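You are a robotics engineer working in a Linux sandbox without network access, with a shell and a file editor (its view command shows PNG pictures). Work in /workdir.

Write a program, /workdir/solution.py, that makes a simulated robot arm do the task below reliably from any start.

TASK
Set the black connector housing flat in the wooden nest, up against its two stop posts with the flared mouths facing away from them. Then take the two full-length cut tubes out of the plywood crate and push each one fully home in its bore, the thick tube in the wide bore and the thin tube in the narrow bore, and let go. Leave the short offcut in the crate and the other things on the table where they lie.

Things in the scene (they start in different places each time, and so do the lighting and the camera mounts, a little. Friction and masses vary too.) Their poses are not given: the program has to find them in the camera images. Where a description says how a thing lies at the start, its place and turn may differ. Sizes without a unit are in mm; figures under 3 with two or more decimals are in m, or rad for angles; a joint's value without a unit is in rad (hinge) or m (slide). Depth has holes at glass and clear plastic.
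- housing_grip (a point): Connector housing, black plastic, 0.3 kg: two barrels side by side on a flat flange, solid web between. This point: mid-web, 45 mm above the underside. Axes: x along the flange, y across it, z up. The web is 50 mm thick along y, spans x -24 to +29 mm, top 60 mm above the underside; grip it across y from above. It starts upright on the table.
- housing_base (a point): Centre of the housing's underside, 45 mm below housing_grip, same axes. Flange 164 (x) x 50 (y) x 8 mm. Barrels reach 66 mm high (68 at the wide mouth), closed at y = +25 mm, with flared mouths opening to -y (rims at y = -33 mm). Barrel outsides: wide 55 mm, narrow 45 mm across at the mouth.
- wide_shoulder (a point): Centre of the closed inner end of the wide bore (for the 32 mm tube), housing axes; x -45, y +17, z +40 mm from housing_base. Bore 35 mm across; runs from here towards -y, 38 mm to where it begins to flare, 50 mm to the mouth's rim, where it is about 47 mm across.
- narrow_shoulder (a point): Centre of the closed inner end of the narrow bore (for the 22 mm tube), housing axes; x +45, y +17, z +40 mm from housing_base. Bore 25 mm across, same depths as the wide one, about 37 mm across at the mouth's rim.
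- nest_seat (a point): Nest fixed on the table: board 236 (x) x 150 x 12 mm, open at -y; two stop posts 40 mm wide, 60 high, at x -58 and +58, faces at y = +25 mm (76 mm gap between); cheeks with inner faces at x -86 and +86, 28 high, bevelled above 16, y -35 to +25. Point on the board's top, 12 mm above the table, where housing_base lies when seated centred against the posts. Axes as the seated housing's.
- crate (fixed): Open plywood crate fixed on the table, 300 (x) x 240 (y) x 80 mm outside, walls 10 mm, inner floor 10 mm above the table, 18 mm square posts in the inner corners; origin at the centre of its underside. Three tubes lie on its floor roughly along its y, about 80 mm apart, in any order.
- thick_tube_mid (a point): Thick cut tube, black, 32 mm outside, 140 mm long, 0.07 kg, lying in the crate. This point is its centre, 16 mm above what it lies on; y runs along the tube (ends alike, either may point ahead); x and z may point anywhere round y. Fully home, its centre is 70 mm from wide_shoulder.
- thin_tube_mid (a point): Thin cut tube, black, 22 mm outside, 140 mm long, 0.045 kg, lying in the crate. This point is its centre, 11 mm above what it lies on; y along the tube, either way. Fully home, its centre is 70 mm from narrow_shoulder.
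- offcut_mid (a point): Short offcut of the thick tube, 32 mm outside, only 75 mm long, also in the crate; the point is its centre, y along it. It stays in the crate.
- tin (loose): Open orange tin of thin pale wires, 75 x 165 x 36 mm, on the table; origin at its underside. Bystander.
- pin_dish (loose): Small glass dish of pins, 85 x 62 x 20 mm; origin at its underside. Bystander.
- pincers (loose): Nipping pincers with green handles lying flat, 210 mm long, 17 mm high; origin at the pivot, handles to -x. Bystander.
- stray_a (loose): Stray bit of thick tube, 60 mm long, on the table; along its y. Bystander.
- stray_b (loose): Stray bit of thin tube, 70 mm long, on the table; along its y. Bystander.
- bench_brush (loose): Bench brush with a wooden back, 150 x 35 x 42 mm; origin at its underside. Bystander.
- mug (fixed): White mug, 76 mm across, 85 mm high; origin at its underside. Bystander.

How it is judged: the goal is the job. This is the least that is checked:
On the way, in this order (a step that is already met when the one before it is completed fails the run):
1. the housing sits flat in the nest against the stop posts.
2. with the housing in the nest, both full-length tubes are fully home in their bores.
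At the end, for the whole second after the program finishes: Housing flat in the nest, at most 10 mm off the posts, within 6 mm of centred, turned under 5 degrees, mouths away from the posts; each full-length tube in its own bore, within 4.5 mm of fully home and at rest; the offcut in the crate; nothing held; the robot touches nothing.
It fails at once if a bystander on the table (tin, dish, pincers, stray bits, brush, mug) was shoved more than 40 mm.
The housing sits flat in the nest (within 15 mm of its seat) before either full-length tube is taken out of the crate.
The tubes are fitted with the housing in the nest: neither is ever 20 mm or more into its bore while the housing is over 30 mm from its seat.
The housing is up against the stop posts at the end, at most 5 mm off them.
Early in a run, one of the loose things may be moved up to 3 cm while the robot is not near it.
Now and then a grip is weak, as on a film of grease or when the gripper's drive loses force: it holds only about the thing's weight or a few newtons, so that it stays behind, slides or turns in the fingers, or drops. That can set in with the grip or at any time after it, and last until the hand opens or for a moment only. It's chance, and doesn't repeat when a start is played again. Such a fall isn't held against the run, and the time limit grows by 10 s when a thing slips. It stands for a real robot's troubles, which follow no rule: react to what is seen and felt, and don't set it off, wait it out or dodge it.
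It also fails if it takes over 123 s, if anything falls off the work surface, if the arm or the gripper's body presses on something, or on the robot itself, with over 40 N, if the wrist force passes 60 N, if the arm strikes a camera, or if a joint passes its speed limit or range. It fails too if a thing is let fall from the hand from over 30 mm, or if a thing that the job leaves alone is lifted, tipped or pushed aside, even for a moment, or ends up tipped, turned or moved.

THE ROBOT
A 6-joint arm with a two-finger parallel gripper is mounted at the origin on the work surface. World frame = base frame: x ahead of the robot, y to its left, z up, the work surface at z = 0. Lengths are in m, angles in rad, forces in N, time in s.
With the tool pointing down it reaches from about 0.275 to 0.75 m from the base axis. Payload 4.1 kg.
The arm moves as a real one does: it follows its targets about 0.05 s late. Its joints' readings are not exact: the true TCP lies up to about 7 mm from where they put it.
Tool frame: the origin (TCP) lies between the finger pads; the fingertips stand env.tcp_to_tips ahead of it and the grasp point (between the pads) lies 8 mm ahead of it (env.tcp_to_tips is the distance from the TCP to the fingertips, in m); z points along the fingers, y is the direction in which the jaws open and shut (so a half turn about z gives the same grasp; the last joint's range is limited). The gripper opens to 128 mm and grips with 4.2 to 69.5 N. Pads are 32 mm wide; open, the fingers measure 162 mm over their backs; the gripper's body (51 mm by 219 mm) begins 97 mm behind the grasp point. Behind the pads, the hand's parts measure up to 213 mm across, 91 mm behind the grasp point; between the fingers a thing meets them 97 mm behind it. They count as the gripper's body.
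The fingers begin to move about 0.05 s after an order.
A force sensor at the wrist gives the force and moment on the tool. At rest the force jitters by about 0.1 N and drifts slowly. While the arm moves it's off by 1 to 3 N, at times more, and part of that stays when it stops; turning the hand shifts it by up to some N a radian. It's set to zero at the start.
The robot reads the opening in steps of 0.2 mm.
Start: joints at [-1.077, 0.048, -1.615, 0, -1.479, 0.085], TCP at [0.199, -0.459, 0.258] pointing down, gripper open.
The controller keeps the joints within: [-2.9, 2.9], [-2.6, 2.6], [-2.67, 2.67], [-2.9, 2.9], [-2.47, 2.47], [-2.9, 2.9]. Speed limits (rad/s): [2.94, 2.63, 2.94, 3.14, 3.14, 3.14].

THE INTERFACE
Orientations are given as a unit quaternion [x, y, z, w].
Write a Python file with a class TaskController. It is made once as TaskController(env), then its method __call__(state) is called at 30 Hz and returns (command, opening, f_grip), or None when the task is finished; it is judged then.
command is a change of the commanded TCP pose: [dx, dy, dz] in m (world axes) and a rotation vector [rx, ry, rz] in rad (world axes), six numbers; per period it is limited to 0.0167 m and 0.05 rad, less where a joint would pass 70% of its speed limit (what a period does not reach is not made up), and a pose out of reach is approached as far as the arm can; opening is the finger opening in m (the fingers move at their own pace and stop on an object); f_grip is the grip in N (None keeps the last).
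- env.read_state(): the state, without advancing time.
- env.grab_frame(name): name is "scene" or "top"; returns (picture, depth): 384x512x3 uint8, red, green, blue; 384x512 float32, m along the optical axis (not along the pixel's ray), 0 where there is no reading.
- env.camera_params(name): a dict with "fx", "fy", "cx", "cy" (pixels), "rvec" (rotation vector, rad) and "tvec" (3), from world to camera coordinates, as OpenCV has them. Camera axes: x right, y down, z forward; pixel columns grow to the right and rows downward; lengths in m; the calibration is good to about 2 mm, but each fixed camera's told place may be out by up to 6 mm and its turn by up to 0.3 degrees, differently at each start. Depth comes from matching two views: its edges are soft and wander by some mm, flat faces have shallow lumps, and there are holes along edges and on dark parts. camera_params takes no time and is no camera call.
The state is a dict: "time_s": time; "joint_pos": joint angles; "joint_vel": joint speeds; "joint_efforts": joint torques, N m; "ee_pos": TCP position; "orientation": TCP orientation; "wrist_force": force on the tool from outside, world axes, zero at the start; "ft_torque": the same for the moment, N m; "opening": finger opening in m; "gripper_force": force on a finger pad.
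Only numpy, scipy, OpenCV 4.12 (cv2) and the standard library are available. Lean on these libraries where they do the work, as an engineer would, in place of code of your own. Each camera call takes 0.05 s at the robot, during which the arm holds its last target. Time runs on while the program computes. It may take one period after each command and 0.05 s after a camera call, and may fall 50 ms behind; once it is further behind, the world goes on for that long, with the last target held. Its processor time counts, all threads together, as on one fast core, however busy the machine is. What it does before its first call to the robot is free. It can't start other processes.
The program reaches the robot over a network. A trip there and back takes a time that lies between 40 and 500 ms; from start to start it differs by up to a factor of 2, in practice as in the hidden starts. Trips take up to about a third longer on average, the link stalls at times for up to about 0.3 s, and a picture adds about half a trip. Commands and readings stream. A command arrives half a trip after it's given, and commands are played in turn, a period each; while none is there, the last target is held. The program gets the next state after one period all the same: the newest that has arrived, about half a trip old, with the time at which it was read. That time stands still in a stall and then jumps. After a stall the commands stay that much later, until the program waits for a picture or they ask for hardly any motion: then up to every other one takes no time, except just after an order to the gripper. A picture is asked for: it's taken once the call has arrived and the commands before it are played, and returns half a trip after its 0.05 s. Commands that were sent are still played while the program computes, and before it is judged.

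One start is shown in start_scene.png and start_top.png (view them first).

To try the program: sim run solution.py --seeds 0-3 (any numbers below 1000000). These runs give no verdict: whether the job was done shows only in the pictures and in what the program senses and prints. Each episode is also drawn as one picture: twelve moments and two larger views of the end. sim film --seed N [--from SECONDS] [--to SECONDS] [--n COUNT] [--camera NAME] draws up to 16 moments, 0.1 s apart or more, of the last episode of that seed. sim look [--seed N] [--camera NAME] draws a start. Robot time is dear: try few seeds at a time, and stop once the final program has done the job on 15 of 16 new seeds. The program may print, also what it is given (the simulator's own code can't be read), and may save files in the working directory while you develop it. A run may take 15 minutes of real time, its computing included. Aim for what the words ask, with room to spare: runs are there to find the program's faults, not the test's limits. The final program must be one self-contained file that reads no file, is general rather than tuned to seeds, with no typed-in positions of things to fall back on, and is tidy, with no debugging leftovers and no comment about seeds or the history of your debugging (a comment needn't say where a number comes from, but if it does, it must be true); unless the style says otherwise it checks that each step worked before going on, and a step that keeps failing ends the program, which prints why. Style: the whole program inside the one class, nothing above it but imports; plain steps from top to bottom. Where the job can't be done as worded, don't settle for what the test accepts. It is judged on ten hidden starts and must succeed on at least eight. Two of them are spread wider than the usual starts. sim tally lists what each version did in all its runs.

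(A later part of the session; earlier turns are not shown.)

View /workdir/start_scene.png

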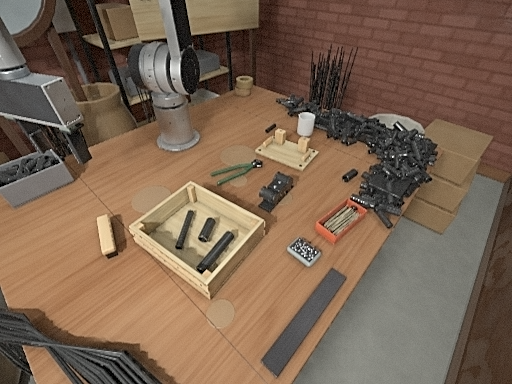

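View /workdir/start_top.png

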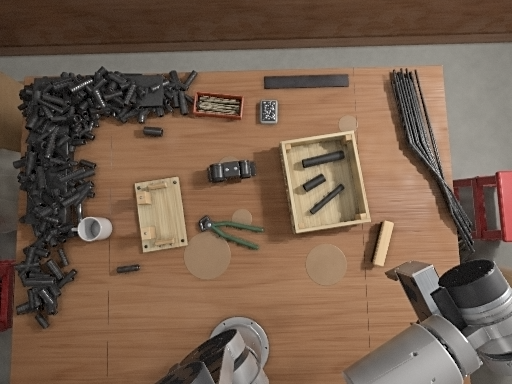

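```bash
cd /workdir && cat -n solution.py | sed -n 1,430p
```

```bash
cd /workdir && cat -n solution.py | sed -n 431,900p
```

```bash
cd /workdir && cat ed.py devtail.py t10.py rp.py cap.py; ls; ls data | head -100
```

```text
     1	import cv2
     2	import numpy as np
     3	from scipy import ndimage
     4	from scipy.optimize import minimize
     5	from scipy.spatial.transform import Rotation
     6	
     7	
     8	class TaskController:
     9	    """Seats the housing in the nest, then pushes the thick and the thin tube home in it.
    10	
    11	    Everything is measured in the frame of the top camera, levelled on the table. Touching the nest
    12	    ties the arm's readings to that frame. A pose is (x, y, z, yaw) or (x, y, z, yaw, pitch).
    13	    The steps are generators that yield one command per period.
    14	    """
    15	
    16	    RATE = 30
    17	    ATTEMPTS = 4
    18	
    19	    # The hand.
    20	    FINGER_HALF_WIDTH = 0.016
    21	    FINGER_THICKNESS = 0.017
    22	    SENSOR_TO_TCP = 0.216                       # from the point that the wrist's moments are taken about
    23	    HOUSING_GRIP = 18.0
    24	    TUBE_GRIP = 25.0
    25	    WRIST_RANGE = 2.75
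    26	    LOOKOUT = np.array([0.285, 0.03, 0.28])     # here the arm is out of the top camera's way
    27	    TRAVEL_HEIGHT = 0.135
    28	
    29	    # The parts.
    30	    BOARD_TOP = 0.012
    31	    CRATE_FLOOR = 0.010
    32	    NEST_SCREWS = np.array([[x, y, 0.001] for x in (-0.100, 0.100) for y in (-0.062, 0.062)])
    33	    WEB_SCREWS = np.array([[-0.0118, 0, 0.061], [0.0168, 0, 0.061]])
    34	    WEB_THICKNESS = 0.050
    35	    BORE_HEIGHT, SHOULDER_Y, FLARE_Y, RIM_Y = 0.040, 0.017, -0.021, -0.033
    36	    TUBE_LENGTH = 0.140
    37	    TUBES = (("thick tube", 0.032, -0.045), ("thin tube", 0.022, 0.045))    # name, diameter, x of its bore
    38	
    39	    # Maps of the table.
    40	    CELL = 0.004
    41	    MAP_ORIGIN = np.array([0.10, -0.62])
    42	    MAP_SHAPE = (190, 310)
    43	
    44	    def __init__(self, env):
    45	        self.env = env
    46	        self.tips = env.tcp_to_tips
    47	        self.cameras = {}
    48	        self.arm_error = np.zeros(3)            # the arm's readings less the true place of the TCP
    49	        self.wrench = np.zeros(6)               # force and moment at the wrist, smoothed
    50	        self.wrench_zero = np.zeros(6)
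    51	        self.opening, self.grip = 0.0, self.HOUSING_GRIP
    52	        self.allowed_gap = {}                   # by diameter: the most the camera may show for a tube to count as home
    53	        self.crate_place = {}                   # by diameter: where and with what opening the tube was first gripped
    54	        self.state = self.target = self.home = self.nest = self.housing = None
    55	        self.steps = self.job()
    56	
    57	    def __call__(self, state):
    58	        self.state = state
    59	        self.wrench = 0.6 * self.wrench + 0.4 * np.r_[state["wrist_force"], state["ft_torque"]]
    60	        try:
    61	            return next(self.steps, None)
    62	        except RuntimeError as reason:
    63	            self.say(f"giving up: {reason}")
    64	            return None
    65	
    66	    def say(self, text):
    67	        print(f"{self.state['time_s']:5.1f} s: {text}")
    68	
    69	    # ------------------------------------------------------------------ the job
    70	
    71	    def job(self):
    72	        self.home = np.array([*self.tcp(), self.hand_yaw(), 0.0])
    73	        self.target = self.home.copy()
    74	        self.nest = self.find_nest(self.look("top"))
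    75	        self.align_scene_camera(self.look("scene"))
    76	        yield from self.touch_nest()
    77	        view = yield from self.survey()
    78	        view = yield from self.seat_housing(view)
    79	        thick, thin = self.TUBES
    80	        for tube in (thick, thin, thick):       # the thick one again, in case fitting the thin one disturbed it
    81	            view = yield from self.fit_tube(view, *tube)
    82	        self.say("done")
    83	
    84	    def touch_nest(self):
    85	        """Feel the board and two faces of the nearer post with the shut fingers, to learn the arm's error."""
    86	        yaw = self.reachable_yaw(self.nest[3], self.nest)
    87	        across, inward, up = self.turn(self.nest[3]).T
    88	        side = np.copysign(1, -across @ self.nest[:3])
    89	
    90	        def at(x, y, tips_z):
    91	            return [*self.place(self.nest, [side * x, y, tips_z + self.tips]), yaw, 0]
    92	
    93	        def probe(direction, expected, reach, lead):
    94	            yield from self.tare()
    95	            if (yield from self.feel(direction, reach, lead, 3.0)) is None:
    96	                raise RuntimeError("the nest is not where the camera saw it")
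    97	            error = direction * ((self.tcp() - expected[:3]) @ direction)
    98	            self.arm_error += error
    99	            self.target[:3] -= error
   100	
   101	        yield from self.move(at(0, -0.010, 0.120), at(0, -0.010, 0.011))
   102	        yield from probe(-up, at(0, 0, 0), 0.022, 0.0016)
   103	        yield from self.move(at(0.004, 0.035, 0.035))
   104	        yield from probe(side * across, at(0.038 - self.FINGER_HALF_WIDTH, 0, 0), 0.038, 0.0045)
   105	        yield from self.move(at(0.008, 0.030, 0.035), at(0.008, -0.012, 0.035), at(0.055, -0.009, 0.035))
   106	        yield from probe(inward, at(0, 0.025 - self.FINGER_THICKNESS, 0), 0.040, 0.0045)
   107	        yield from self.move(at(0.055, -0.004, 0.040), settle=False)
   108	        self.say(f"touched the nest; the arm reads {np.round(self.arm_error * 1000, 1)} mm off the camera")
   109	
   110	    def survey(self, lookout=None):
   111	        """Lift the empty hand, take it out of the way and look at the table."""
   112	        if lookout is None:
   113	            lookout = [*self.LOOKOUT, self.reachable_yaw(0.0, self.LOOKOUT), 0]
   114	        above = [*self.target[:2], max(self.target[2], self.TRAVEL_HEIGHT), *self.target[3:]]
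   115	        yield from self.move(above, lookout)
   116	        return self.look("top")
   117	
   118	    def seat_housing(self, view):
   119	        """Put the housing on its seat unless the view shows it there; returns the view that does."""
   120	        for attempt in range(self.ATTEMPTS + 1):
   121	            self.housing = self.find_housing(view)
   122	            x, y, z = self.local(self.nest, self.housing[:3])
   123	            turned = np.degrees(self.wrap(self.housing[3] - self.nest[3]))
   124	            self.say(f"the housing is {x * 1000:.1f}, {y * 1000:.1f}, {z * 1000:.1f} mm and {turned:.1f} deg off its seat")
   125	            between_cheeks = abs(x) < 0.008 and abs(y) < 0.025 and abs(z) < 0.004 and abs(turned) < 10
   126	            if between_cheeks and abs(x) < 0.0055 and abs(y) < 0.005 and abs(turned) < 3.5:
   127	                return view
   128	            if attempt == self.ATTEMPTS:
   129	                raise RuntimeError("the housing would not go into the nest")
   130	            yield from self.move_housing(view, between_cheeks)
   131	            view = yield from self.survey()
   132	
   133	    def move_housing(self, view, between_cheeks):
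   134	        """Grip the housing by its web, bring it between the cheeks and push it against the posts."""
   135	        housing = self.housing
   136	        hold = np.array([0.0025, 0, 0.053])     # the TCP in the housing's axes, midway between the mouths
   137	        grasp = self.place(housing, hold)
   138	        swing = self.wrap(self.nest[3] - housing[3])
   139	        pick_yaw = self.reachable_yaw(housing[3], grasp, then=(swing, self.nest))
   140	        pick_pose = [*grasp, pick_yaw, housing[4] * np.cos(pick_yaw - housing[3])]
   141	        across, inward, up = self.turn(self.nest[3]).T
   142	
   143	        def at(y, z):
   144	            return [*self.place(self.nest, hold + [0, y, z]), pick_yaw + swing, 0]
   145	
   146	        def height():
   147	            return self.local(self.nest, self.tcp())[2] - hold[2]
   148	
   149	        room = self.finger_room(view, pick_pose, 0.046)
   150	        opening = np.clip(room, 0.062, 0.076)
   151	        if not (yield from self.pick(pick_pose, self.WEB_THICKNESS, opening, self.HOUSING_GRIP, room < 0.062)):
   152	            return
   153	
   154	        if between_cheeks:
   155	            yield from self.move(at(-0.006, 0.0015), speed=0.05)
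   156	            yield from self.tare()
   157	        else:
   158	            # Carry it no higher than need be, turn it in front of the nest and come in over the cheeks.
   159	            front = [*self.place(self.nest, [0, -0.045, 0]), housing[3] + swing]
   160	            lift = max(self.height_on_the_way(view, housing[:4], front) + 0.014 - self.BOARD_TOP, 0.042)
   161	            yield from self.move([*grasp[:2], self.BOARD_TOP + lift + hold[2], pick_yaw, 0])
   162	            if not (yield from self.still_holds(self.WEB_THICKNESS)):
   163	                return
   164	            yield from self.move(at(-0.045, lift), at(-0.006, 0.040), at(-0.006, 0.029), speed=0.25)
   165	            if not (yield from self.still_holds(self.WEB_THICKNESS)):
   166	                return
   167	
   168	            # Down onto the board; a sideways force on the way is a cheek's bevel, which tells where to go.
   169	            yield from self.tare()
   170	            for _ in range(4):
   171	                force = yield from self.feel(-up, height() + 0.008, 0.004, 3.0)
   172	                if force is None or height() < 0.007 or abs(force @ across) < 0.2 * force @ up:
   173	                    break
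   174	                self.say("the housing met a cheek")
   175	                yield from self.nudge(0.0045 * np.sign(force @ across) * across + 0.002 * up)
   176	            yield from self.nudge(0.0012 * up)
   177	            if not (yield from self.still_holds(self.WEB_THICKNESS)):
   178	                return
   179	
   180	        # Slide it back against the posts and let go.
   181	        yield from self.feel(inward, 0.013, 0.003, 6.0)
   182	        yield from self.release(0.070)
   183	
   184	    def fit_tube(self, view, name, diameter, bore_x):
   185	        """Get a tube home unless the view shows it there; returns the view that does."""
   186	        for attempt in range(self.ATTEMPTS + 1):
   187	            in_bore = self.tube_in_bore(view, diameter, bore_x)
   188	            if in_bore:
   189	                gap, sag = in_bore
   190	                self.say(f"the {name} looks {gap * 1000:.1f} mm from home")
   191	                if gap < self.allowed_gap.get(diameter, -np.inf):
   192	                    return view
   193	            if attempt == self.ATTEMPTS:
   194	                raise RuntimeError(f"the {name} would not go home")
   195	
   196	            # The camera is only good to about 3 mm, so a tube that was not felt to go home is pushed again.
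   197	            if in_bore:
   198	                felt = yield from self.push_tube_again(view, diameter, bore_x, gap, sag)
   199	                self.allowed_gap[diameter] = 0.0055 if felt else 0.0015
   200	            else:
   201	                felt = yield from self.fetch_tube(view, diameter, bore_x)
   202	                self.allowed_gap[diameter] = 0.0055 if felt else -np.inf
   203	            view = yield from self.survey()
   204	            view = yield from self.seat_housing(view)
   205	
   206	    def bore_point(self, bore_x, y):
   207	        """The point on a bore's axis at y in the nest's axes."""
   208	        x = self.local(self.nest, self.housing[:3])[0] + bore_x
   209	        return self.place(self.nest, [x, y, self.BORE_HEIGHT + 0.0005])
   210	
   211	    def fetch_tube(self, view, diameter, bore_x):
   212	        """Pick up a loose tube and push it into its bore; True if it was felt to go home."""
   213	        tube = self.find_tube(view, diameter)
   214	        if tube is None:                        # a dropped tube may have rolled under the arm
   215	            view = yield from self.survey(self.home)
   216	            tube = self.find_tube(view, diameter)
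   217	            yield from self.move([*self.LOOKOUT, self.target[3], 0], settle=False)
   218	        if tube is None:
   219	            raise RuntimeError(f"the {diameter * 1000:.0f} mm tube is nowhere to be seen")
   220	        if not 0.24 < np.hypot(*tube[:2]) < 0.78:
   221	            raise RuntimeError(f"the {diameter * 1000:.0f} mm tube lies out of reach")
   222	
   223	        # Grip it a little behind its middle, which keeps the fingers clear of the mouth's rim.
   224	        inward = self.nest[3] + np.pi / 2
   225	        if abs(self.wrap(inward - tube[3])) > np.pi / 2:
   226	            tube = tube * [1, 1, 1, 1, -1] + [0, 0, 0, np.pi, 0]
   227	        swing = self.wrap(inward - tube[3])
   228	        hold, opening, tight = self.plan_grip(view, tube, diameter, (-0.009, -0.021, -0.033))
   229	        grasp = self.place(tube, hold)
   230	        pick_yaw = self.reachable_yaw(tube[3], grasp, then=(swing, self.nest))
   231	        facing = np.cos(pick_yaw - tube[3])
   232	        pick_pose = [*grasp, pick_yaw, facing * tube[4]]
   233	        self.crate_place.setdefault(diameter, (grasp, pick_yaw, opening))
   234	        if not (yield from self.pick(pick_pose, diameter, opening, self.TUBE_GRIP, tight)):
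   235	            return False
   236	        yield from self.move([*grasp[:2], self.TRAVEL_HEIGHT, pick_yaw, 0])
   237	        if not (yield from self.still_holds(diameter)):
   238	            return False
   239	
   240	        # Show the tube side-on to the scene camera, to see whether it has slipped in the fingers.
   241	        standoff, to_nose = 0.010, self.TUBE_LENGTH / 2 - hold[0]
   242	        before_mouth = self.bore_point(bore_x, self.RIM_Y - standoff - to_nose)
   243	        sight = before_mouth - self.cameras["scene"]["centre"]
   244	        side_on = np.clip(self.wrap(2 * (np.arctan2(sight[1], sight[0]) + np.pi / 2 - inward)) / 2, -0.6, 0.6)
   245	        yield from self.move([*before_mouth[:2], self.TRAVEL_HEIGHT, pick_yaw + swing + side_on, 0], speed=0.36)
   246	        if not (yield from self.still_holds(diameter)):
   247	            return False
   248	        pitch, sunk = self.tube_in_hand(self.look("scene"), diameter, inward + side_on, hold[2])
   249	        if abs(pitch) > np.radians(8.5) or abs(sunk) > 0.0055:
   250	            self.say(f"the tube has turned {np.degrees(pitch):.0f} deg and sunk {sunk * 1000:.0f} mm in the fingers")
   251	            yield from self.lay_down(diameter, facing * pitch)
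   252	            return False
   253	        if abs(pitch) < np.radians(3.5):        # within what the camera can tell
   254	            pitch = sunk = 0.0
   255	
   256	        # Tilt the hand so that the tube is level, line it up before the mouth and push.
   257	        start = before_mouth + self.turn(inward, -pitch)[:, 2] * (hold[2] + sunk)
   258	        hand = [pick_yaw + swing, -facing * pitch]
   259	        yield from self.move([*start[:2], 0.115, *hand], [*start, *hand])
   260	        if not (yield from self.still_holds(diameter)):
   261	            return False
   262	        return (yield from self.push_home(bore_x, standoff + self.SHOULDER_Y - self.RIM_Y, diameter, opening))
   263	
   264	    def lay_down(self, diameter, pitch):
   265	        """Put a tube that hangs at pitch back on its place in the crate, whose floor turns it level."""
   266	        place, yaw, opening = self.crate_place[diameter]
   267	        hand = [self.reachable_yaw(yaw, place), np.clip(-pitch, -0.3, 0.3)]
   268	        high = self.TRAVEL_HEIGHT + 0.080 * abs(np.sin(pitch))
   269	        hanging = 0.080 * abs(np.sin(pitch + hand[1])) + 0.025
   270	        yield from self.move([*self.target[:2], high, *self.target[3:]], [*place[:2], high, *hand],
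   271	                             [*place[:2], place[2] + hanging, *hand], speed=0.36)
   272	        self.grip = self.TUBE_GRIP / 3
   273	        yield from self.tare()
   274	        yield from self.feel(np.array([0, 0, -1.0]), hanging - 0.007, 0.008, 12.0)
   275	        yield from self.release(min(opening, diameter + 0.014))
   276	
   277	    def push_tube_again(self, view, diameter, bore_x, gap, sag):
   278	        """Take a tube that sticks out of its bore, bring it into line and push it the rest of the way."""
   279	        inward = self.nest[3] + np.pi / 2
   280	        pivot = self.bore_point(bore_x, self.FLARE_Y)
   281	        to_middle = self.SHOULDER_Y - gap - self.TUBE_LENGTH / 2 - self.FLARE_Y
   282	        guess = np.array([*self.place([*pivot, inward, -sag], [to_middle, 0, 0]), inward, -sag])
   283	        tube, _ = self.fit_outline(view, self.tube_parts(diameter), guess)
   284	        tube[:3] -= self.turn(*tube[3:])[:, 0] * self.local(guess, tube[:3])[0]     # its hidden end tells nothing
   285	        places = [x for x in (-0.018, -0.032, -0.046, -0.007, 0.012, 0.028) if x < max(gap, 0) - 0.009]
   286	        hold, opening, tight = self.plan_grip(view, tube, diameter, places)
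   287	        grasp = self.place(tube, hold)
   288	        yaw = self.reachable_yaw(tube[3], grasp)
   289	        if not (yield from self.pick([*grasp, yaw, -sag * np.cos(yaw - tube[3])], diameter, opening, self.TUBE_GRIP, tight)):
   290	            return False
   291	        in_line = self.place([*pivot, inward], hold + [to_middle - 0.002, 0, 0])
   292	        yield from self.move([*in_line, yaw + inward - tube[3], 0], speed=0.04)
   293	        return (yield from self.push_home(bore_x, gap + 0.002, diameter, opening))
   294	
   295	    def push_home(self, bore_x, distance, diameter, opening):
   296	        """Push the held tube, distance from home, along its bore and let go; True if it stopped where home is."""
   297	        across, inward, up = self.turn(self.nest[3]).T
   298	        home = self.target[:3] + distance * inward
   299	        sensor = self.target[:3] + self.SENSOR_TO_TCP * self.turn(*self.target[3:])[:, 2]
   300	        sensor_to_nose = self.bore_point(bore_x, self.SHOULDER_Y - distance) - sensor
   301	        at_rim = self.bore_point(bore_x, self.RIM_Y - self.FINGER_HALF_WIDTH - 0.0015)
   302	        farthest = min(home @ inward + 0.012, at_rim @ inward)
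   303	        yield from self.tare()
   304	        for _ in range(5):
   305	            stop = yield from self.feel(inward, farthest - self.target[:3] @ inward, 0.007, 6.0, give=[across, up])
   306	            short = (home - self.tcp()) @ inward
   307	            if stop is None or short < 0.018:
   308	                break
   309	            self.say(f"the tube caught {short * 1000:.0f} mm from home")
   310	
   311	            # There is a ledge where the flare ends. The moment about the nose tells on which side it is met.
   312	            force, moment = np.split(self.wrench - self.wrench_zero, 2)
   313	            side = np.cross(force, moment - np.cross(sensor_to_nose, force))
   314	            side -= inward * (side @ inward)
   315	            if -force @ inward > 3.0:
   316	                yield from self.nudge(-0.003 * inward)
   317	                yield from self.nudge(-0.0026 * side / np.linalg.norm(side))
   318	        else:
   319	            self.say("the tube will not enter the bore as it is held")
   320	            yield from self.nudge(-0.020 * inward)
   321	            yield from self.lay_down(diameter, 0.0)
   322	            return False
   323	        yield from self.release(min(opening, diameter + 0.018))
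   324	        self.say(f"the push {'ran out' if stop is None else 'stopped'} {-short * 1000:+.1f} mm from where home should be")
   325	        return stop is not None and short < 0.004
   326	
   327	    # ------------------------------------------------------------------ gripping
   328	
   329	    def plan_grip(self, view, tube, diameter, places):
   330	        """The first of places along a tube where both fingers have room, or else the roomiest.
   331	
   332	        Returns the TCP in the tube's axes, the opening to come down with, and whether the room is tight."""
   333	        above_axis = max(self.tips + 0.004 - diameter / 2, 0.009)       # the fingertips stay just off the floor
   334	        holds = [np.array([x, 0, above_axis]) for x in places]
   335	        rooms = [self.finger_room(view, [*self.place(tube, hold), *tube[3:]], diameter / 2 + 0.011) for hold in holds]
   336	        best = np.argmax(np.minimum(rooms, diameter + 0.018))
   337	        return holds[best], np.clip(rooms[best], diameter + 0.010, diameter + 0.026), rooms[best] < diameter + 0.012
   338	
   339	    def finger_room(self, view, pose, own_half_width):
   340	        """The widest opening at which the fingers at pose clear everything beyond the gripped thing itself."""
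   341	        x, y, z = np.moveaxis(self.local(pose, self.cells(view["heights"])), -1, 0)
   342	        in_the_way = ((abs(x) < self.FINGER_HALF_WIDTH + 0.003) & (abs(y) > own_half_width)
   343	                      & (z > 0.007 - self.tips) & (view["heights"] < 0.12))
   344	        return 2 * (np.min(abs(y[in_the_way]), initial=1) - self.FINGER_THICKNESS - 0.002)
   345	
   346	    def pick(self, pose, width, opening, grip, tight=False):
   347	        """Come down on a thing, by feel if the room is tight, and grip it; False if it is not held squarely."""
   348	        self.opening = opening
   349	        pose = np.array(pose)
   350	        up = self.turn(*pose[3:])[:, 2]
   351	        near = pose + [*(0.040 * up), 0, 0]
   352	        yield from self.move([*near[:2], max(self.TRAVEL_HEIGHT, near[2]), *pose[3:]], near, settle=tight)
   353	        if tight:
   354	            yield from self.tare()
   355	            yield from self.feel(-up, 0.040, 0.0022, 8.0)
   356	        else:
   357	            yield from self.move(pose, speed=0.08)
   358	        self.opening, self.grip = 0.0, grip
   359	        yield from self.wait_for_fingers()
   360	        if abs(self.state["opening"] - width) < 0.003:
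   361	            return True
   362	        self.say(f"the fingers shut to {self.state['opening'] * 1000:.0f} mm instead of {width * 1000:.0f}")
   363	        yield from self.release(opening)
   364	        return False
   365	
   366	    def still_holds(self, width):
   367	        if self.state["opening"] > width - 0.006:
   368	            return True
   369	        self.say("it slipped out of the fingers")
   370	        yield from self.release(width + 0.020)
   371	        return False
   372	
   373	    def release(self, opening):
   374	        self.opening = opening
   375	        yield from self.wait_for_fingers()
   376	
   377	    def wait_for_fingers(self):
   378	        """Wait until the fingers have moved and come to rest."""
   379	        first = last = self.state
   380	        for _ in range(2 * self.RATE):
   381	            yield from self.hold(1)
   382	            now = self.state
   383	            if now["time_s"] - last["time_s"] > 0.08:
   384	                if abs(now["opening"] - first["opening"]) > 0.002 and abs(now["opening"] - last["opening"]) < 0.0005:
   385	                    return
   386	                last = now
   387	
   388	    # ------------------------------------------------------------------ moving
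   389	
   390	    def tcp(self):
   391	        return self.state["ee_pos"] - self.arm_error
   392	
   393	    def hand_yaw(self):
   394	        """The hand's yaw, counted in the same turn as its joints."""
   395	        x_axis = Rotation.from_quat(self.state["orientation"]).as_matrix()[:, 0]
   396	        rough = self.state["joint_pos"][0] - self.state["joint_pos"][5]
   397	        return rough + self.wrap(np.arctan2(x_axis[1], x_axis[0]) - rough)
   398	
   399	    def reachable_yaw(self, yaw, where, then=None):
   400	        """Of the half turns of yaw, the one with the least turning that the last joint allows at where
   401	        and, if then = (swing, place) is given, also after that swing at that place."""
   402	        def strain(choice):
   403	            stops = [(0, where)] + ([then] if then else [])
   404	            twist = max(abs(np.arctan2(place[1], place[0]) - choice - swing) for swing, place in stops)
   405	            return max(twist, self.WRIST_RANGE), abs(choice - self.target[3]) + (abs(choice + then[0]) if then else 0)
   406	
   407	        return min(self.wrap(yaw) + np.pi * np.arange(-2, 3), key=strain)
   408	
   409	    def command(self, pose):
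   410	        """The command that takes the target to pose."""
   411	        pose = np.array(pose, float)
   412	        turn = Rotation.from_matrix(self.turn(*pose[3:]) @ self.turn(*self.target[3:]).T).as_rotvec()
   413	        change, self.target = np.r_[pose[:3] - self.target[:3], turn], pose
   414	        return change, self.opening, self.grip
   415	
   416	    def hold(self, periods):
   417	        for _ in range(periods):
   418	            yield self.command(self.target)
   419	
   420	    def move(self, *waypoints, speed=0.42, settle=True):
   421	        """Minimum-jerk moves through waypoints, each begun just before the one before it ends."""
   422	        poses = np.array([self.target, *waypoints], float)
   423	        legs = np.diff(poses, axis=0)
   424	        distance = np.linalg.norm(legs[:, :3], axis=1)
   425	        wrist_turn = np.diff(np.arctan2(poses[:, 1], poses[:, 0]) - poses[:, 3])
   426	        tilt = 2 * abs(legs[:, 4])              # tilting moves several joints at once
   427	        at_top_speed = np.max([distance / speed, (abs(legs[:, 3]) + tilt) / 1.35, (abs(wrist_turn) + tilt) / 1.7], axis=0)
   428	        durations = np.maximum(1.875 * at_top_speed, 0.22 + 2.6 * np.sqrt(distance))
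   429	        starts = np.r_[0, np.cumsum(durations[:-1] - 0.25 * np.minimum(durations[:-1], durations[1:]))]
   430	        for period in range(1, int((starts[-1] + durations[-1]) * self.RATE) + 2):
```

```text
   431	            s = np.clip((period / self.RATE - starts) / durations, 0, 1)
   432	            yield self.command(poses[0] + (10 * s ** 3 - 15 * s ** 4 + 6 * s ** 5) @ legs)
   433	        if settle:
   434	            yield from self.settle()
   435	
   436	    def nudge(self, shift):
   437	        yield from self.move(self.target + [*shift, 0, 0], settle=False)
   438	
   439	    def settle(self):
   440	        """Wait until the readings show the arm at rest; friction may stop it a little off its target."""
   441	        for _ in range(2 * self.RATE):
   442	            yield from self.hold(1)
   443	            error = np.linalg.norm(self.tcp() - self.target[:3])
   444	            still = np.abs(self.state["joint_vel"]).max() < 0.015
   445	            if still and error < 0.003:
   446	                return
   447	        if still and error > 0.005:             # the controller has cut the move short, as at the edge of its reach
   448	            self.say(f"the arm stopped {error * 1000:.0f} mm short of its target")
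   449	            self.target[:3] = self.tcp()
   450	
   451	    def tare(self):
   452	        """Take the force and moment on the resting, free hand as zero."""
   453	        yield from self.hold(4)
   454	        self.wrench_zero = self.wrench
   455	
   456	    def force(self):
   457	        return self.state["wrist_force"] - self.wrench_zero[:3]
   458	
   459	    def feel(self, direction, reach, lead, limit, give=()):
   460	        """Creep along direction until a force of limit resists and return that force; None if reach is used up.
   461	
   462	        The target runs only about lead ahead of the last reading, which bounds the force however late
   463	        the readings are. The hand gives way to forces along the axes in give."""
   464	        for _ in range(self.RATE):              # the readings may still show the contact before
   465	            if -self.force() @ direction < limit / 2:
   466	                break
   467	            yield from self.hold(1)
   468	        end, read_at = self.target[:3] + reach * direction, self.state["time_s"]
   469	        for _ in range(15 * self.RATE):
   470	            force = self.force()
   471	            ahead = (self.target[:3] - self.tcp()) @ direction
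   472	            if -force @ direction > limit:
   473	                yield from self.nudge(-max(ahead - 0.0003, 0) * direction)      # only rest against it
   474	                return force
   475	            if (end - self.tcp()) @ direction < 0.001:
   476	                break
   477	            fresh, read_at = self.state["time_s"] > read_at, self.state["time_s"]
   478	            advance = min(0.25 * (lead - ahead), (end - self.target[:3]) @ direction)
   479	            step = direction * np.clip(advance, 0.00006 * fresh, lead / 8)      # a slight creep breaks stiction
   480	            for axis in give if fresh else ():
   481	                push = force @ axis
   482	                step += axis * np.clip(push - np.clip(push, -1.5, 1.5), -10, 10) * 8e-6
   483	            yield self.command(self.target + [*step, 0, 0])
   484	        return None
   485	
   486	    # ------------------------------------------------------------------ finding things
   487	
   488	    def find_nest(self, view):
   489	        """Find the board and posts by their heights, then the exact pose by the four corner screws."""
   490	        def kernel(x, y):
   491	            posts = (abs(abs(x) - 0.058) < 0.018) & (abs(y - 0.040) < 0.014)
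   492	            board = (abs(x) < 0.080) & (abs(y) < 0.073) & ((y < 0.015) | (abs(x) < 0.028))
   493	            return self.contrast(posts, posts | board, 2.0)
   494	
   495	        heights = view["heights"]
   496	        wood = np.clip(heights, 0, 0.072) * (view["black_map"] < 0.5) * (heights < 0.1)
   497	        wood[wood < 0.006] = 0.03               # bare table must not pass for the board
   498	        for x, y, yaw in self.search(wood, kernel, 0.11, np.arange(0, 360, 6), 4):
   499	            pose = self.match_screws(view, [x, y, self.BOARD_TOP, yaw], 0.002, np.arange(-6, 7) * 0.025)
   500	            screws, weights = self.spot_centres(view, view["dark_spots"], self.place(pose, self.NEST_SCREWS))
   501	            clear = weights > max(0.6 * np.median(weights), 0.8)        # a post may hide one of them
   502	            if clear.sum() < 3:
   503	                continue
   504	            model, screws = self.NEST_SCREWS[clear] @ [1, 1j, 0], screws[clear] @ [1, 1j, 0]
   505	            similarity, centre = np.polyfit(model, screws, 1)
   506	            scale, camera = abs(similarity), view["camera"]
   507	            if abs(centre + similarity * model - screws).max() < 0.002 and abs(scale - 1) < 0.02:
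   508	                # The screws' spacing is a better measure of the camera's height than its depth readings.
   509	                camera["scale"] /= scale
   510	                camera["centre"][2] /= scale
   511	                below = camera["centre"][:2]
   512	                return np.array([*(below + ([centre.real, centre.imag] - below) / scale),
   513	                                 self.BOARD_TOP, np.angle(similarity)])
   514	        raise RuntimeError("the nest was not found")
   515	
   516	    def match_screws(self, view, pose, step, turns):
   517	        """The pose near the given one that best puts the nest's screws on dark spots."""
   518	        soft = cv2.GaussianBlur(view["dark_spots"], (0, 0), 1.0)
   519	        shifts = np.mgrid[-8:9, -8:9, 0:1].reshape(3, -1).T * step
   520	        found = []
   521	        for turn in turns:
   522	            screws = self.place(np.add(pose, [0, 0, 0, turn]), self.NEST_SCREWS) + shifts[:, None]
   523	            u, v = np.moveaxis(self.project(view["camera"], screws), -1, 0)
   524	            scores = np.sqrt(ndimage.map_coordinates(soft, [v, u], order=1)).sum(1)
   525	            found.append((scores.max(), *shifts[scores.argmax()], turn))
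   526	        return np.add(pose, max(found)[1:])
   527	
   528	    def align_scene_camera(self, view):
   529	        """Shift the scene camera so that it sees the nest where the top camera does."""
   530	        seen = self.match_screws(view, self.nest, 0.003, [0])
   531	        seen = self.match_screws(view, seen, 0.0005, [0])
   532	        view["camera"]["centre"] -= seen[:3] - self.nest[:3]
   533	
   534	    def find_housing(self, view):
   535	        """The housing's pose; it has to be standing on its flange."""
   536	        def kernel(x, y):
   537	            return self.contrast((abs(x) < 0.066) & (abs(y) < 0.025), (abs(x) < 0.100) & (abs(y) < 0.052), 1.2)
   538	
   539	        heights = view["heights"]
   540	        tall = np.clip((heights - 0.035) / 0.015, 0, 1) * (heights < 0.11) * view["black_map"] * self.in_reach()
   541	        x, y, yaw = self.search(tall, kernel, 0.115, np.arange(0, 180, 8), 1)[0]
   542	        rough = np.array([x, y, 0, yaw, 0])
   543	        raised = self.top_height(view, rough, (0, 0), (0.016, 0.016)) - 0.060
   544	        rough[2] = 0 if raised < self.BOARD_TOP / 2 else self.BOARD_TOP
   545	
   546	        # Which way round it stands shows in its outline and in the wide barrel being the higher one.
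   547	        found = []
   548	        for flip in (0, np.pi):
   549	            pose, strength = self.fit_outline(view, self.housing_parts(), rough + [0, 0, 0, flip, 0])
   550	            wide, narrow = (self.top_height(view, pose, (x, -0.004), (0.016, 0.020)) for x in (-0.045, 0.045))
   551	            found.append((strength + 4 * np.clip(wide - narrow, -0.007, 0.007), strength, pose, wide - narrow))
   552	        _, strength, pose, step = max(found, key=lambda fit: fit[0])
   553	        if strength < 0.2:
   554	            raise RuntimeError("no upright housing was found")
   555	        if raised > self.BOARD_TOP + 0.005:     # one end rests on a cheek
   556	            pose[2], pose[4] = raised, np.sign(step - 0.005) * np.arctan2(raised - self.BOARD_TOP, 0.082)
   557	
   558	        # The two bright screws on the web fix its place better than the glossy flanks do.
   559	        expected = self.place(pose, self.WEB_SCREWS)
   560	        screws, weights = self.spot_centres(view, view["bright_spots"], expected)
   561	        if weights.min() > 30 and np.linalg.norm(np.diff(screws - expected, axis=0)) < 0.003:
   562	            pose[:3] += (screws - expected).mean(0)
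   563	        return pose
   564	
   565	    def find_tube(self, view, diameter):
   566	        """The pose (x along the axis) of the loose full-length tube of this diameter, or None."""
   567	        def kernel(x, y):
   568	            return self.contrast((abs(x) < 0.066) & (abs(y) < 0.008), (abs(x) < 0.090) & (abs(y) < 0.028), 0.8)
   569	
   570	        heights = view["heights"]
   571	        relief = heights - ndimage.grey_opening(heights, 15)
   572	        x, y, _ = np.moveaxis(self.local(self.nest, self.cells(0)), -1, 0)
   573	        seated = (abs(x) < 0.085) & (y > -0.036) & (y < 0.030)
   574	        image = np.clip((relief - 0.008) / 0.008, 0, 1) * cv2.dilate(view["black_map"], np.ones((3, 3)))
   575	        image *= self.in_reach() & ~seated & (heights < 0.13)
   576	        found = []
   577	        for x, y, yaw in self.search(image, kernel, 0.095, np.arange(0, 180, 6), 3):
   578	            pose = self.rest_tube(view, np.array([x, y, 0, yaw, 0]), diameter)
   579	            pose, strength = self.fit_outline(view, self.tube_parts(diameter), pose)
   580	            pose = self.rest_tube(view, pose, diameter)
   581	            floor = self.floor_beside(view, pose)
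   582	            excess = self.top_height(view, pose, (0, 0), (0.055, 0.005)) - (floor + diameter - 0.002)
   583	            # A top that is too low or too high for this diameter counts against it.
   584	            found.append((strength - 30 * max(-excess - 0.004, 0) - 20 * np.clip(excess - 0.003, 0, 0.005), pose))
   585	        strength, pose = max(found, key=lambda fit: fit[0])
   586	        return pose if strength > 0.25 else None
   587	
   588	    def rest_tube(self, view, pose, diameter):
   589	        """Give a tube's pose its height and pitch: flat on its floor, unless the depth shows it propped up."""
   590	        back, front = (self.top_height(view, pose, (x, 0), (0.016, 0.005)) + 0.002 for x in (-0.042, 0.042))
   591	        floor = self.floor_beside(view, pose)
   592	        middle, pitch = (back + front - diameter) / 2, np.arctan2(back - front, 0.084)
   593	        if abs(pitch) < 0.12 and middle - diameter / 2 < floor + 0.014:
   594	            middle, pitch = floor + diameter / 2, 0
   595	        return np.array([*pose[:2], middle, pose[3], pitch])
   596	
   597	    def floor_beside(self, view, pose):
   598	        """The height of the table, or of the crate's floor or the board, beside a tube."""
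   599	        low = min(self.top_height(view, pose, (0, y), (0.045, 0.007)) for y in (-0.032, 0.032))
   600	        if low < self.CRATE_FLOOR / 2:
   601	            return 0.0
   602	        return self.BOARD_TOP if np.linalg.norm(pose[:2] - self.nest[:2]) < 0.14 else self.CRATE_FLOOR
   603	
   604	    def tube_in_bore(self, view, diameter, bore_x):
   605	        """How far the tube in a bore is from home and the angle it sags by; None if the bore holds no tube."""
   606	        x = self.local(self.nest, self.housing[:3])[0] + bore_x
   607	        points = self.local(self.nest, view["points"])
   608	        points = points[abs(points[:, 0] - x) < 0.012]
   609	        ys = np.arange(-0.045, -0.195, -0.002)
   610	        tops = np.array([np.percentile(np.r_[points[abs(points[:, 1] - y) < 0.004, 2], -0.012], 85) for y in ys])
   611	        lower = self.BORE_HEIGHT + diameter / 2 - 0.004 - tops      # the depth rounds a tube's top off
   612	        falls = np.r_[np.zeros(3), tops[:-6] - tops[6:], np.zeros(3)] * (ys < -0.110)
   613	        if np.median(lower[ys > -0.070]) > 0.017 or falls.max() < 0.010:
   614	            return None
   615	        first = np.argmax(falls > min(0.016, 0.8 * falls.max()))
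   616	        rough = ys[first + falls[first:first + 6].argmax()]
   617	        near_end = (ys > rough + 0.010) & (ys < rough + 0.034)
   618	        sag = np.arctan2(np.median(lower[near_end]), self.FLARE_Y - ys[near_end].mean())
   619	
   620	        # The camera sees the end face, so the tube's outline ends at that face's lower edge.
   621	        ys = rough + np.arange(0.012, -0.012, -0.0005)
   622	        z = self.BORE_HEIGHT - np.tan(sag) * (self.FLARE_Y - rough) - diameter / 2
   623	        line = self.place(self.nest, [[[x + dx, y, z] for dx in (-0.003, 0, 0.003)] for y in ys])
   624	        u, v = np.moveaxis(self.project(view["camera"], line), -1, 0)
   625	        profile = ndimage.map_coordinates(view["wood"], [v, u], order=1).mean(1)
   626	        end = ys[ndimage.gaussian_filter1d(profile, 4, order=1).argmax()] - np.sin(sag) * diameter / 2
   627	        return self.SHOULDER_Y - self.TUBE_LENGTH * np.cos(sag) - end, sag
   628	
   629	    def tube_in_hand(self, view, diameter, heading, above_axis):
   630	        """How far the held tube has tipped nose down and how far it has sunk; zeros if it cannot be seen."""
   631	        points = self.local([*(self.tcp() - [0, 0, above_axis]), heading], view["points"])
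   632	        near = (np.hypot(points[:, 0], points[:, 2]) < 0.085) & (abs(points[:, 1]) < diameter / 2 + 0.006)
   633	        fingers = (abs(points[:, 0]) < 0.024) & (points[:, 2] > -0.020)
   634	        x, y, z = points[near & ~fingers].T
   635	        pitches, drops = np.meshgrid(np.radians(np.arange(-90, 90, 1.0)), np.arange(-0.006, 0.022, 0.001))
   636	        off_axis = np.hypot(y, (x * np.sin(pitches[..., None]) + z * np.cos(pitches[..., None]) + drops[..., None]))
   637	        support = np.exp(-0.5 * ((off_axis - diameter / 2) / 0.003) ** 2).sum(2)
   638	        if support.max() < 20:
   639	            return 0.0, 0.0
   640	        best = support.argmax()
   641	        return pitches.flat[best], drops.flat[best] - 0.006     # the soft depth shows a tube about 6 mm too low
   642	
   643	    def top_height(self, view, pose, centre, half):
   644	        """The median height seen over a rectangle, given by its centre and half sizes in the axes of pose."""
   645	        points = view["points"]
   646	        points = points[(abs(points[:, 0] - pose[0]) < 0.22) & (abs(points[:, 1] - pose[1]) < 0.22)]
   647	        inside = (abs(self.local(pose[:4], points)[:, :2] - centre) < half).all(1)
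   648	        return np.median(points[inside, 2]) if inside.any() else 0.0
   649	
   650	    def height_on_the_way(self, view, start, end):
   651	        """The highest thing that the housing passes over on a straight move between two poses."""
   652	        cells = self.cells(0)
   653	        swept = np.zeros(self.MAP_SHAPE, bool)
   654	        for pose in np.linspace(start, end, 14):
   655	            swept |= (abs(self.local(pose, cells)[..., :2]) < [0.092, 0.046]).all(2)
   656	        itself = (abs(self.local(start, cells)[..., :2] + [0, 0.004]) < [0.090, 0.042]).all(2)
   657	        heights = view["heights"]
   658	        return np.max(heights[swept & ~itself & (heights < 0.12)], initial=0)
   659	
   660	    # ------------------------------------------------------------------ pictures
   661	
   662	    def look(self, name):
   663	        """Take a picture and work out the images and table maps that things are found in."""
   664	        picture, depth = self.env.grab_frame(name)
   665	        if name not in self.cameras:
   666	            self.cameras[name] = self.level_camera(name, depth)
   667	        camera = self.cameras[name]
   668	        points = self.cloud(camera, depth)
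   669	        picture = picture.astype(np.float32)
   670	        red, green, blue = cv2.split(picture)
   671	        grey = picture.mean(2)
   672	
   673	        # Black plastic is dark and has neither the wood's warm colour nor the pincers' green.
   674	        table = (abs(points - [0.45, 0, 0]) < [0.3, 0.5, 0.005]).all(2)
   675	        warmth = (red - blue) / (red + blue + 20)
   676	        black = np.clip((0.75 - warmth / np.median(warmth[table])) / 0.35, 0, 1)
   677	        black *= (green < 1.12 * red + 3) & (cv2.medianBlur(red, 5) < 0.85 * np.median(red[table]))
   678	
   679	        # Colour is blurred in the pictures, so outlines are fitted to the edges in brightness.
   680	        shade = cv2.GaussianBlur(np.log(cv2.morphologyEx(red, cv2.MORPH_OPEN, np.ones((3, 3))) + 30), (0, 0), 0.7)
   681	        dv, du = np.gradient(shade)
   682	        steepness = np.hypot(du, dv) + 0.15
   683	        edges = np.gradient(du / steepness, axis=1) + np.gradient(dv / steepness, axis=0)
   684	
   685	        surround = cv2.morphologyEx(grey, cv2.MORPH_CLOSE, np.ones((7, 7)))
   686	        points = points[points[..., 2] > -0.03]
   687	        heights = self.height_map(points)
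   688	        return {"camera": camera, "points": points, "heights": heights,
   689	                "black": black, "wood": 2 * red - blue, "edges": edges,
   690	                "black_map": cv2.remap(black, self.project(camera, self.cells(heights)).astype(np.float32),
   691	                                       None, cv2.INTER_LINEAR),
   692	                "dark_spots": np.clip(0.85 - grey / (surround + 1), 0, None),
   693	                "bright_spots": np.clip(cv2.morphologyEx(grey, cv2.MORPH_TOPHAT, np.ones((5, 5))) - 25, 0, None)}
   694	
   695	    def level_camera(self, name, depth):
   696	        """The told calibration, tilted and raised so that the table comes out as the plane z = 0."""
   697	        camera = dict(self.env.camera_params(name), scale=1.0)
   698	        camera["R"] = Rotation.from_rotvec(camera["rvec"]).as_matrix()
   699	        camera["centre"] = -camera["R"].T @ camera["tvec"]
   700	        points = self.cloud(camera, depth)[::4, ::4].reshape(-1, 3)
   701	        points = points[(abs(points - [0.45, 0, 0]) < [0.3, 0.5, 0.025]).all(1)]
   702	        terms = np.c_[points[:, :2], np.ones(len(points))]
   703	        plane = np.array([0, 0, np.median(points[:, 2])])
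   704	        for band in (0.008, 0.005, 0.004, 0.004):
   705	            flat = abs(terms @ plane - points[:, 2]) < band
   706	            plane = np.linalg.lstsq(terms[flat], points[flat, 2], rcond=None)[0]
   707	        tilt = Rotation.from_rotvec([-plane[1], plane[0], 0]).as_matrix()
   708	        camera["R"] = camera["R"] @ tilt.T
   709	        camera["centre"][2] = -np.mean((points[flat] - camera["centre"]) @ tilt[2])
   710	        return camera
   711	
   712	    def height_map(self, points):
   713	        cells = np.rint((points[:, :2] - self.MAP_ORIGIN) / self.CELL).astype(int)
   714	        inside = ((cells >= 0) & (cells < self.MAP_SHAPE)).all(1)
   715	        heights = np.full(self.MAP_SHAPE, -np.inf, np.float32)
   716	        np.maximum.at(heights, tuple(cells[inside].T), points[inside, 2].astype(np.float32))
   717	        nearest = ndimage.distance_transform_edt(np.isinf(heights), return_distances=False, return_indices=True)
   718	        return cv2.medianBlur(heights[tuple(nearest)], 3)
   719	
   720	    def cells(self, z):
   721	        """The cells of the table maps as world points at height z."""
   722	        x, y = np.indices(self.MAP_SHAPE) * self.CELL + self.MAP_ORIGIN[:, None, None]
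   723	        return np.stack([x, y, np.zeros_like(x) + z], -1)
   724	
   725	    def in_reach(self):
   726	        return np.linalg.norm(self.cells(0), axis=2) < 0.83
   727	
   728	    def search(self, image, kernel, half, degrees, count):
   729	        """The count best places (x, y, yaw) for the turned kernel(x, y) on a table map."""
   730	        n = round(half / self.CELL)
   731	        u, v = np.mgrid[-n:n + 1, -n:n + 1] * self.CELL
   732	        yaws, image = np.radians(degrees), image.astype(np.float32)
   733	        kernels = [kernel(u * cos + v * sin, v * cos - u * sin) for cos, sin in zip(np.cos(yaws), np.sin(yaws))]
   734	        scores = np.array([cv2.filter2D(image, -1, weights, borderType=cv2.BORDER_CONSTANT) for weights in kernels])
   735	        best, found = scores.max(0), []
   736	        for _ in range(count):
   737	            i, j = np.unravel_index(best.argmax(), best.shape)
   738	            found.append([*(self.MAP_ORIGIN + self.CELL * np.array([i, j])), yaws[scores[:, i, j].argmax()]])
   739	            cv2.circle(best, (int(j), int(i)), 6, -1, cv2.FILLED)
   740	        return found
   741	
   742	    @staticmethod
   743	    def contrast(inner, outer, penalty):
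   744	        """A kernel giving the mean over inner less penalty times the mean over the rest of outer."""
   745	        ring = outer & ~inner
   746	        return (inner / inner.sum() - penalty * ring / ring.sum()).astype(np.float32)
   747	
   748	    def spot_centres(self, view, spots, expected):
   749	        """The centres of the spots seen near the expected world points, at those points' heights, and their weights."""
   750	        camera, centres, weights = view["camera"], [], []
   751	        for point, uv in zip(expected, self.project(camera, expected)):
   752	            for _ in range(2):
   753	                u, v = np.clip(np.rint(uv).astype(int), 2, np.array(spots.shape[::-1]) - 3)
   754	                patch = spots[v - 2:v + 3, u - 2:u + 3] + 1e-6
   755	                uv = np.array([u - 2, v - 2]) + ndimage.center_of_mass(patch)[::-1]
   756	            ray = self.rays(camera, *uv)
   757	            centres.append(camera["centre"] + ray * (point[2] - camera["centre"][2]) / ray[2])
   758	            weights.append(patch.sum())
   759	        return np.array(centres), np.array(weights)
   760	
   761	    def fit_outline(self, view, parts, pose):
   762	        """Shift and turn parts on the level until their outline lies on the edge of a black thing.
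   763	
   764	        Returns the pose and the mean strength of the edge along the outline."""
   765	        camera = view["camera"]
   766	        uv = self.project(camera, self.place(pose, np.vstack(parts)))
   767	        corner, end = np.maximum(uv.min(0).astype(int) - 7, 0), uv.max(0).astype(int) + 8
   768	        window = np.s_[corner[1]:end[1], corner[0]:end[0]]
   769	        edges = view["edges"][window]
   770	        reward = edges + 0.1 * (view["black"][window] - 0.3)
   771	        steps = np.eye(len(pose))[[0, 1, 3]] * [[0.001], [0.001], [0.02]]
   772	
   773	        def drawn(change):
   774	            return self.silhouette(camera, parts, pose + change @ steps, corner, edges.shape)
   775	
   776	        change = np.zeros(3)
   777	        for _ in range(2):                      # a fresh start frees the simplex if it has collapsed early
   778	            options = {"initial_simplex": change + 3 * np.eye(4, 3) - 0.75, "xatol": 0.15, "fatol": 1, "maxfev": 70}
   779	            change = minimize(lambda c: -np.sum(drawn(c) * reward), change, method="Nelder-Mead", options=options).x
   780	        mask = drawn(change)
   781	        return pose + change @ steps, np.sum(mask * edges) / np.hypot(*np.gradient(mask)).sum()
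   782	
   783	    def silhouette(self, camera, parts, pose, corner, shape):
   784	        """Parts at pose as drawn into the image window of the given shape at corner (u, v)."""
   785	        canvas = np.zeros((4 * shape[0], 4 * shape[1]), np.uint8)
   786	        axes = self.turn(*pose[3:])
   787	        for part in parts:
   788	            uv = (self.project(camera, part @ axes.T + pose[:3]) - corner + 0.5) * 4 - 0.5
   789	            cv2.fillConvexPoly(canvas, cv2.convexHull(np.rint(uv * 16).astype(np.int32)), 255, cv2.LINE_8, 4)
   790	        return cv2.resize(canvas, shape[::-1], interpolation=cv2.INTER_AREA) / 255
   791	
   792	    @staticmethod
   793	    def rays(camera, u, v):
   794	        return np.stack([(u - camera["cx"]) / camera["fx"], (v - camera["cy"]) / camera["fy"],
   795	                         np.ones_like(u, float)], -1) @ camera["R"]
   796	
   797	    @staticmethod
   798	    def project(camera, points):
   799	        seen = (points - camera["centre"]) @ camera["R"].T
   800	        return seen[..., :2] / seen[..., 2:] * [camera["fx"], camera["fy"]] + [camera["cx"], camera["cy"]]
   801	
   802	    def cloud(self, camera, depth):
   803	        v, u = np.indices(depth.shape)
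   804	        depth = np.where(depth > 0, depth * camera["scale"], np.nan)
   805	        return camera["centre"] + self.rays(camera, u, v) * depth[..., None]
   806	
   807	    # ------------------------------------------------------------------ shapes and frames
   808	
   809	    def housing_parts(self):
   810	        """The housing as convex point sets in its own axes: flange, web, barrels and their feet."""
   811	        parts = [self.box((-0.082, 0.082), (-0.025, 0.025), (0, 0.008)),
   812	                 self.box((-0.024, 0.029), (-0.025, 0.025), (0, 0.060))]
   813	        for x, barrel, mouth in ((-0.045, 0.026, 0.0275), (0.045, 0.021, 0.0225)):
   814	            parts.append(np.array([[x + u, y, self.BORE_HEIGHT + v] for y, radius in ((0.025, barrel), (self.RIM_Y, mouth))
   815	                                   for u, v in self.circle(radius)]))
   816	            parts.append(self.box((x - 0.015, x + 0.015), (-0.025, 0.025), (0, self.BORE_HEIGHT)))
   817	        return parts
   818	
   819	    def tube_parts(self, diameter):
   820	        return [np.array([[end * self.TUBE_LENGTH / 2, u, v] for end in (-1, 1) for u, v in self.circle(diameter / 2)])]
   821	
   822	    @staticmethod
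   823	    def box(xs, ys, zs):
   824	        return np.array([[x, y, z] for x in xs for y in ys for z in zs])
   825	
   826	    @staticmethod
   827	    def circle(radius):
   828	        angles = np.linspace(0, 2 * np.pi, 20, endpoint=False)
   829	        return radius * np.c_[np.cos(angles), np.sin(angles)]
   830	
   831	    @staticmethod
   832	    def turn(yaw, pitch=0.0):
   833	        return Rotation.from_euler("yz", [pitch, yaw]).as_matrix()
   834	
   835	    def place(self, pose, points):
   836	        """World points of points given in the axes of pose."""
   837	        return np.asarray(points) @ self.turn(*pose[3:]).T + pose[:3]
   838	
   839	    def local(self, pose, points):
   840	        """World points in the axes of pose."""
   841	        return (np.asarray(points) - pose[:3]) @ self.turn(*pose[3:])
   842	
   843	    @staticmethod
   844	    def wrap(angle):
   845	        return (angle + np.pi) % (2 * np.pi) - np.pi
```

```text
s=open('solution.py').read()
def rep(a,b):
    global s
    assert s.count(a)==1,a
    s=s.replace(a,b)
def between(a,b,new):
    global s
    i=s.index(a);j=s.index(b,i);s=s[:i]+new+s[j:]
def save(): open('solution.py','w').write(s)

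import pickle, time, os, traceback
Base = TaskController
class Rec:
    def __init__(s, env, owner): s.e=env; s.o=owner; s.tcp_to_tips=env.tcp_to_tips; s.frames=[]; s.params={}
    def grab_frame(s, n):
        f=s.e.grab_frame(n); s.frames.append((n,f,s.e.read_state(),s.o.target.copy(),s.o.arm_error.copy())); return f
    def camera_params(s, n):
        s.params[n]=s.e.camera_params(n); return s.e.camera_params(n)
    def read_state(s): return s.e.read_state()
class TaskController(Base):
    def __init__(s, env):
        super().__init__(Rec(env, s)); s.log=[]
    def __call__(s, st):
        try: c=super().__call__(st)
        except Exception: traceback.print_exc(); print(traceback.format_exc()); c=None
        if c is not None: c=s.inject(c)
        g=s.steps; names=[]
        while g is not None and hasattr(g,'gi_code'): names.append(g.gi_code.co_name); g=g.gi_yieldfrom
        s.names=names
        s.log.append((st,s.target.copy(),s.arm_error.copy(),'/'.join(names[1:]),c))
        if c is None or (st['time_s']>121.5 and not s.__dict__.get('saved')):
            s.saved=1
            key='%05d'%(abs(s.env.params['top']['tvec'][0])*1e6%100000)
            print('KEY',key)
            pickle.dump(dict(log=s.log,frames=s.env.frames,params=s.env.params,nest=s.nest),open('data/run_%s.pkl'%key,'wb'))
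        return c
    def inject(s,c): return c
import pickle,glob,time,numpy as np,cv2,sys
from solution import TaskController as T
np.set_printoptions(precision=3,suppress=True,linewidth=250,floatmode='fixed',sign=' ')
class Env:
    tcp_to_tips=.019
    def __init__(s,d,i=0):s.d=d;s.i=i
    def grab_frame(s,n):return s.d[n][s.i]
    def camera_params(s,n):return s.d[n+'_p']
def draw(c,v,items,centre,w,S=220):
    k=6;u,vv=c.project(v['camera'],centre).astype(int);im=cv2.resize(c.env.grab_frame('top')[0][vv-w:vv+w,u-w:u+w,::-1],None,fx=k,fy=k,interpolation=cv2.INTER_CUBIC)
    for parts,p,col in items:
        if p is None: continue
        o=cv2.resize(c.silhouette(v['camera'],parts,p,np.array([u-w,vv-w]),(2*w,2*w)),None,fx=k,fy=k,interpolation=cv2.INTER_CUBIC)>.5
        cv2.drawContours(im,cv2.findContours(o.astype('u1'),cv2.RETR_LIST,1)[0],-1,col,2)
    return cv2.resize(im,(S,S),interpolation=cv2.INTER_AREA)
A=[];B=[]
for f in sorted(glob.glob('data/cap2*'))+sorted(glob.glob('data/cap_*')):
  d=pickle.load(open(f,'rb'));out=[]
  for i in(0,1):
    c=T(Env(d,i));c.state={'time_s':0}
    try: c.nest=c.find_nest(c.look('top'));v=c.look('top');h=c.housing=c.find_housing(v)
    except RuntimeError as e: print(f,e);continue
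    tb=[c.find_tube(v,dm) for dm in(.032,.022)];out.append((c.nest,h,tb))
    bad=[j for j,t in enumerate(tb) if t is None or t[4]!=0 or abs(t[2]-(.026,.021)[j])>1e-4]
    if bad or h[2]!=0: print('  BAD',f,i,h,tb)
    tight=[c.plan_grip(v,t,dm,(-.009,-.021,-.033)) for t,dm in zip(tb,(.032,.022)) if t is not None]
    if any(t[2] or t[0][0]!=-.009 for t in tight): print('  tight',f,tight)
  if len(out)==2:
    (n0,h0,t0),(n1,h1,t1)=out
    D=lambda a,b,p:np.array([np.linalg.norm((a-b)[:2])*1e3,np.degrees((a[3]-b[3]+p/2)%p-p/2)]).round(1).tolist() if a is not None and b is not None else None
    print(f[-9:-4],n1[[0,1,3]],h1[[0,1,3]],D(n0,n1,6.283),D(h0,h1,6.283),[D(a,b,3.1416) for a,b in zip(t0,t1)])
    A.append(draw(c,v,[(c.housing_parts(),h,(0,0,255))],h[:3]+[0,0,.03],32));cv2.putText(A[-1],f[-9:-4],(3,14),0,.5,(255,255,255))
    g=[t for t in tb if t is not None]
    B.append(draw(c,v,[(c.tube_parts(dm),t,col) for t,dm,col in zip(tb,(.032,.022),((0,0,255),(255,128,0)))],np.mean(g,0)[:3],52));cv2.putText(B[-1],f[-9:-4],(3,14),0,.5,(255,255,255))
for L,n in((A,'a'),(B,'b')):
  L+=[L[0]*0]*(-len(L)%8);cv2.imwrite('pics/%s.png'%n,np.vstack([np.hstack(L[i:i+8]) for i in range(0,len(L),8)]))
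import pickle,numpy as np,sys,cv2
from solution import TaskController as T
np.set_printoptions(precision=4,suppress=True,linewidth=200)
class Env:
    tcp_to_tips=.019
    def __init__(s,d):s.d=d;s.i=0
    def grab_frame(s,n):return s.d['frames'][s.i][1]
    def camera_params(s,n):return s.d['params'][n]
def load(key):
    d=pickle.load(open('data/run_%s.pkl'%key,'rb'));c=T(Env(d));c.state=d['frames'][0][2]
    c.nest=c.find_nest(c.look('top'));c.env.i=1;c.align_scene_camera(c.look('scene'))
    return c,d
def view(c,d,i):
    c.env.i=i;n,f,c.state,c.target,c.arm_error=d['frames'][i];return c.look(n)
import pickle
class TaskController:
    def __init__(s, env): s.env=env
    def __call__(s, st):
        e=s.env;d={'top':[e.grab_frame('top') for i in range(2)],'top_p':e.camera_params('top')}
        key='%05d'%(abs(d['top_p']['tvec'][0])*1e6%100000);print('KEY',key)
        pickle.dump(d,open('data/cap2_%s.pkl'%key,'wb'))
a1.py
cap.py
data
dev.py
devtail.py
ed.py
exp1.py
fr.py
fr2.py
inj.py
lg.py
percep.py
pics
rp.py
solution.py
start_scene.png
start_top.png
t1.py
t10.py
t11.py
t2.py
t3.py
t4.py
t5.py
t6.py
t7.py
t8.py
t9.py
v1.py
v2.py
v3.py
cap2_02009.pkl
cap2_08702.pkl
cap2_49476.pkl
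cap2_52188.pkl
cap2_54907.pkl
cap2_55180.pkl
cap2_55759.pkl
cap2_55890.pkl
cap2_58485.pkl
cap2_61477.pkl
cap2_61686.pkl
cap2_64431.pkl
cap2_68684.pkl
cap2_69244.pkl
cap2_70705.pkl
cap2_71623.pkl
cap2_71930.pkl
cap2_72596.pkl
cap2_72602.pkl
cap2_74373.pkl
cap2_76728.pkl
cap2_78965.pkl
cap2_79555.pkl
cap2_79747.pkl
cap2_80075.pkl
cap2_80533.pkl
cap2_81009.pkl
cap2_82118.pkl
cap2_85297.pkl
cap2_88479.pkl
cap2_90090.pkl
cap2_90437.pkl
cap2_91121.pkl
cap2_92484.pkl
cap2_93257.pkl
cap2_93870.pkl
cap2_95730.pkl
cap2_97768.pkl
cap2_98007.pkl
cap2_99041.pkl
cap_1799223381130.pkl
cap_1799223381163.pkl
cap_1799223381170.pkl
cap_1799223381285.pkl
cap_1799223386368.pkl
cap_1799223386393.pkl
cap_1799223386503.pkl
cap_1799223386516.pkl
exp1.pkl
run_54951.pkl
run_67554.pkl
run_76009.pkl
run_78280.pkl
run_79747.pkl
run_86589.pkl
run_87275.pkl
run_94206.pkl
run_98096.pkl
run_98234.pkl
```

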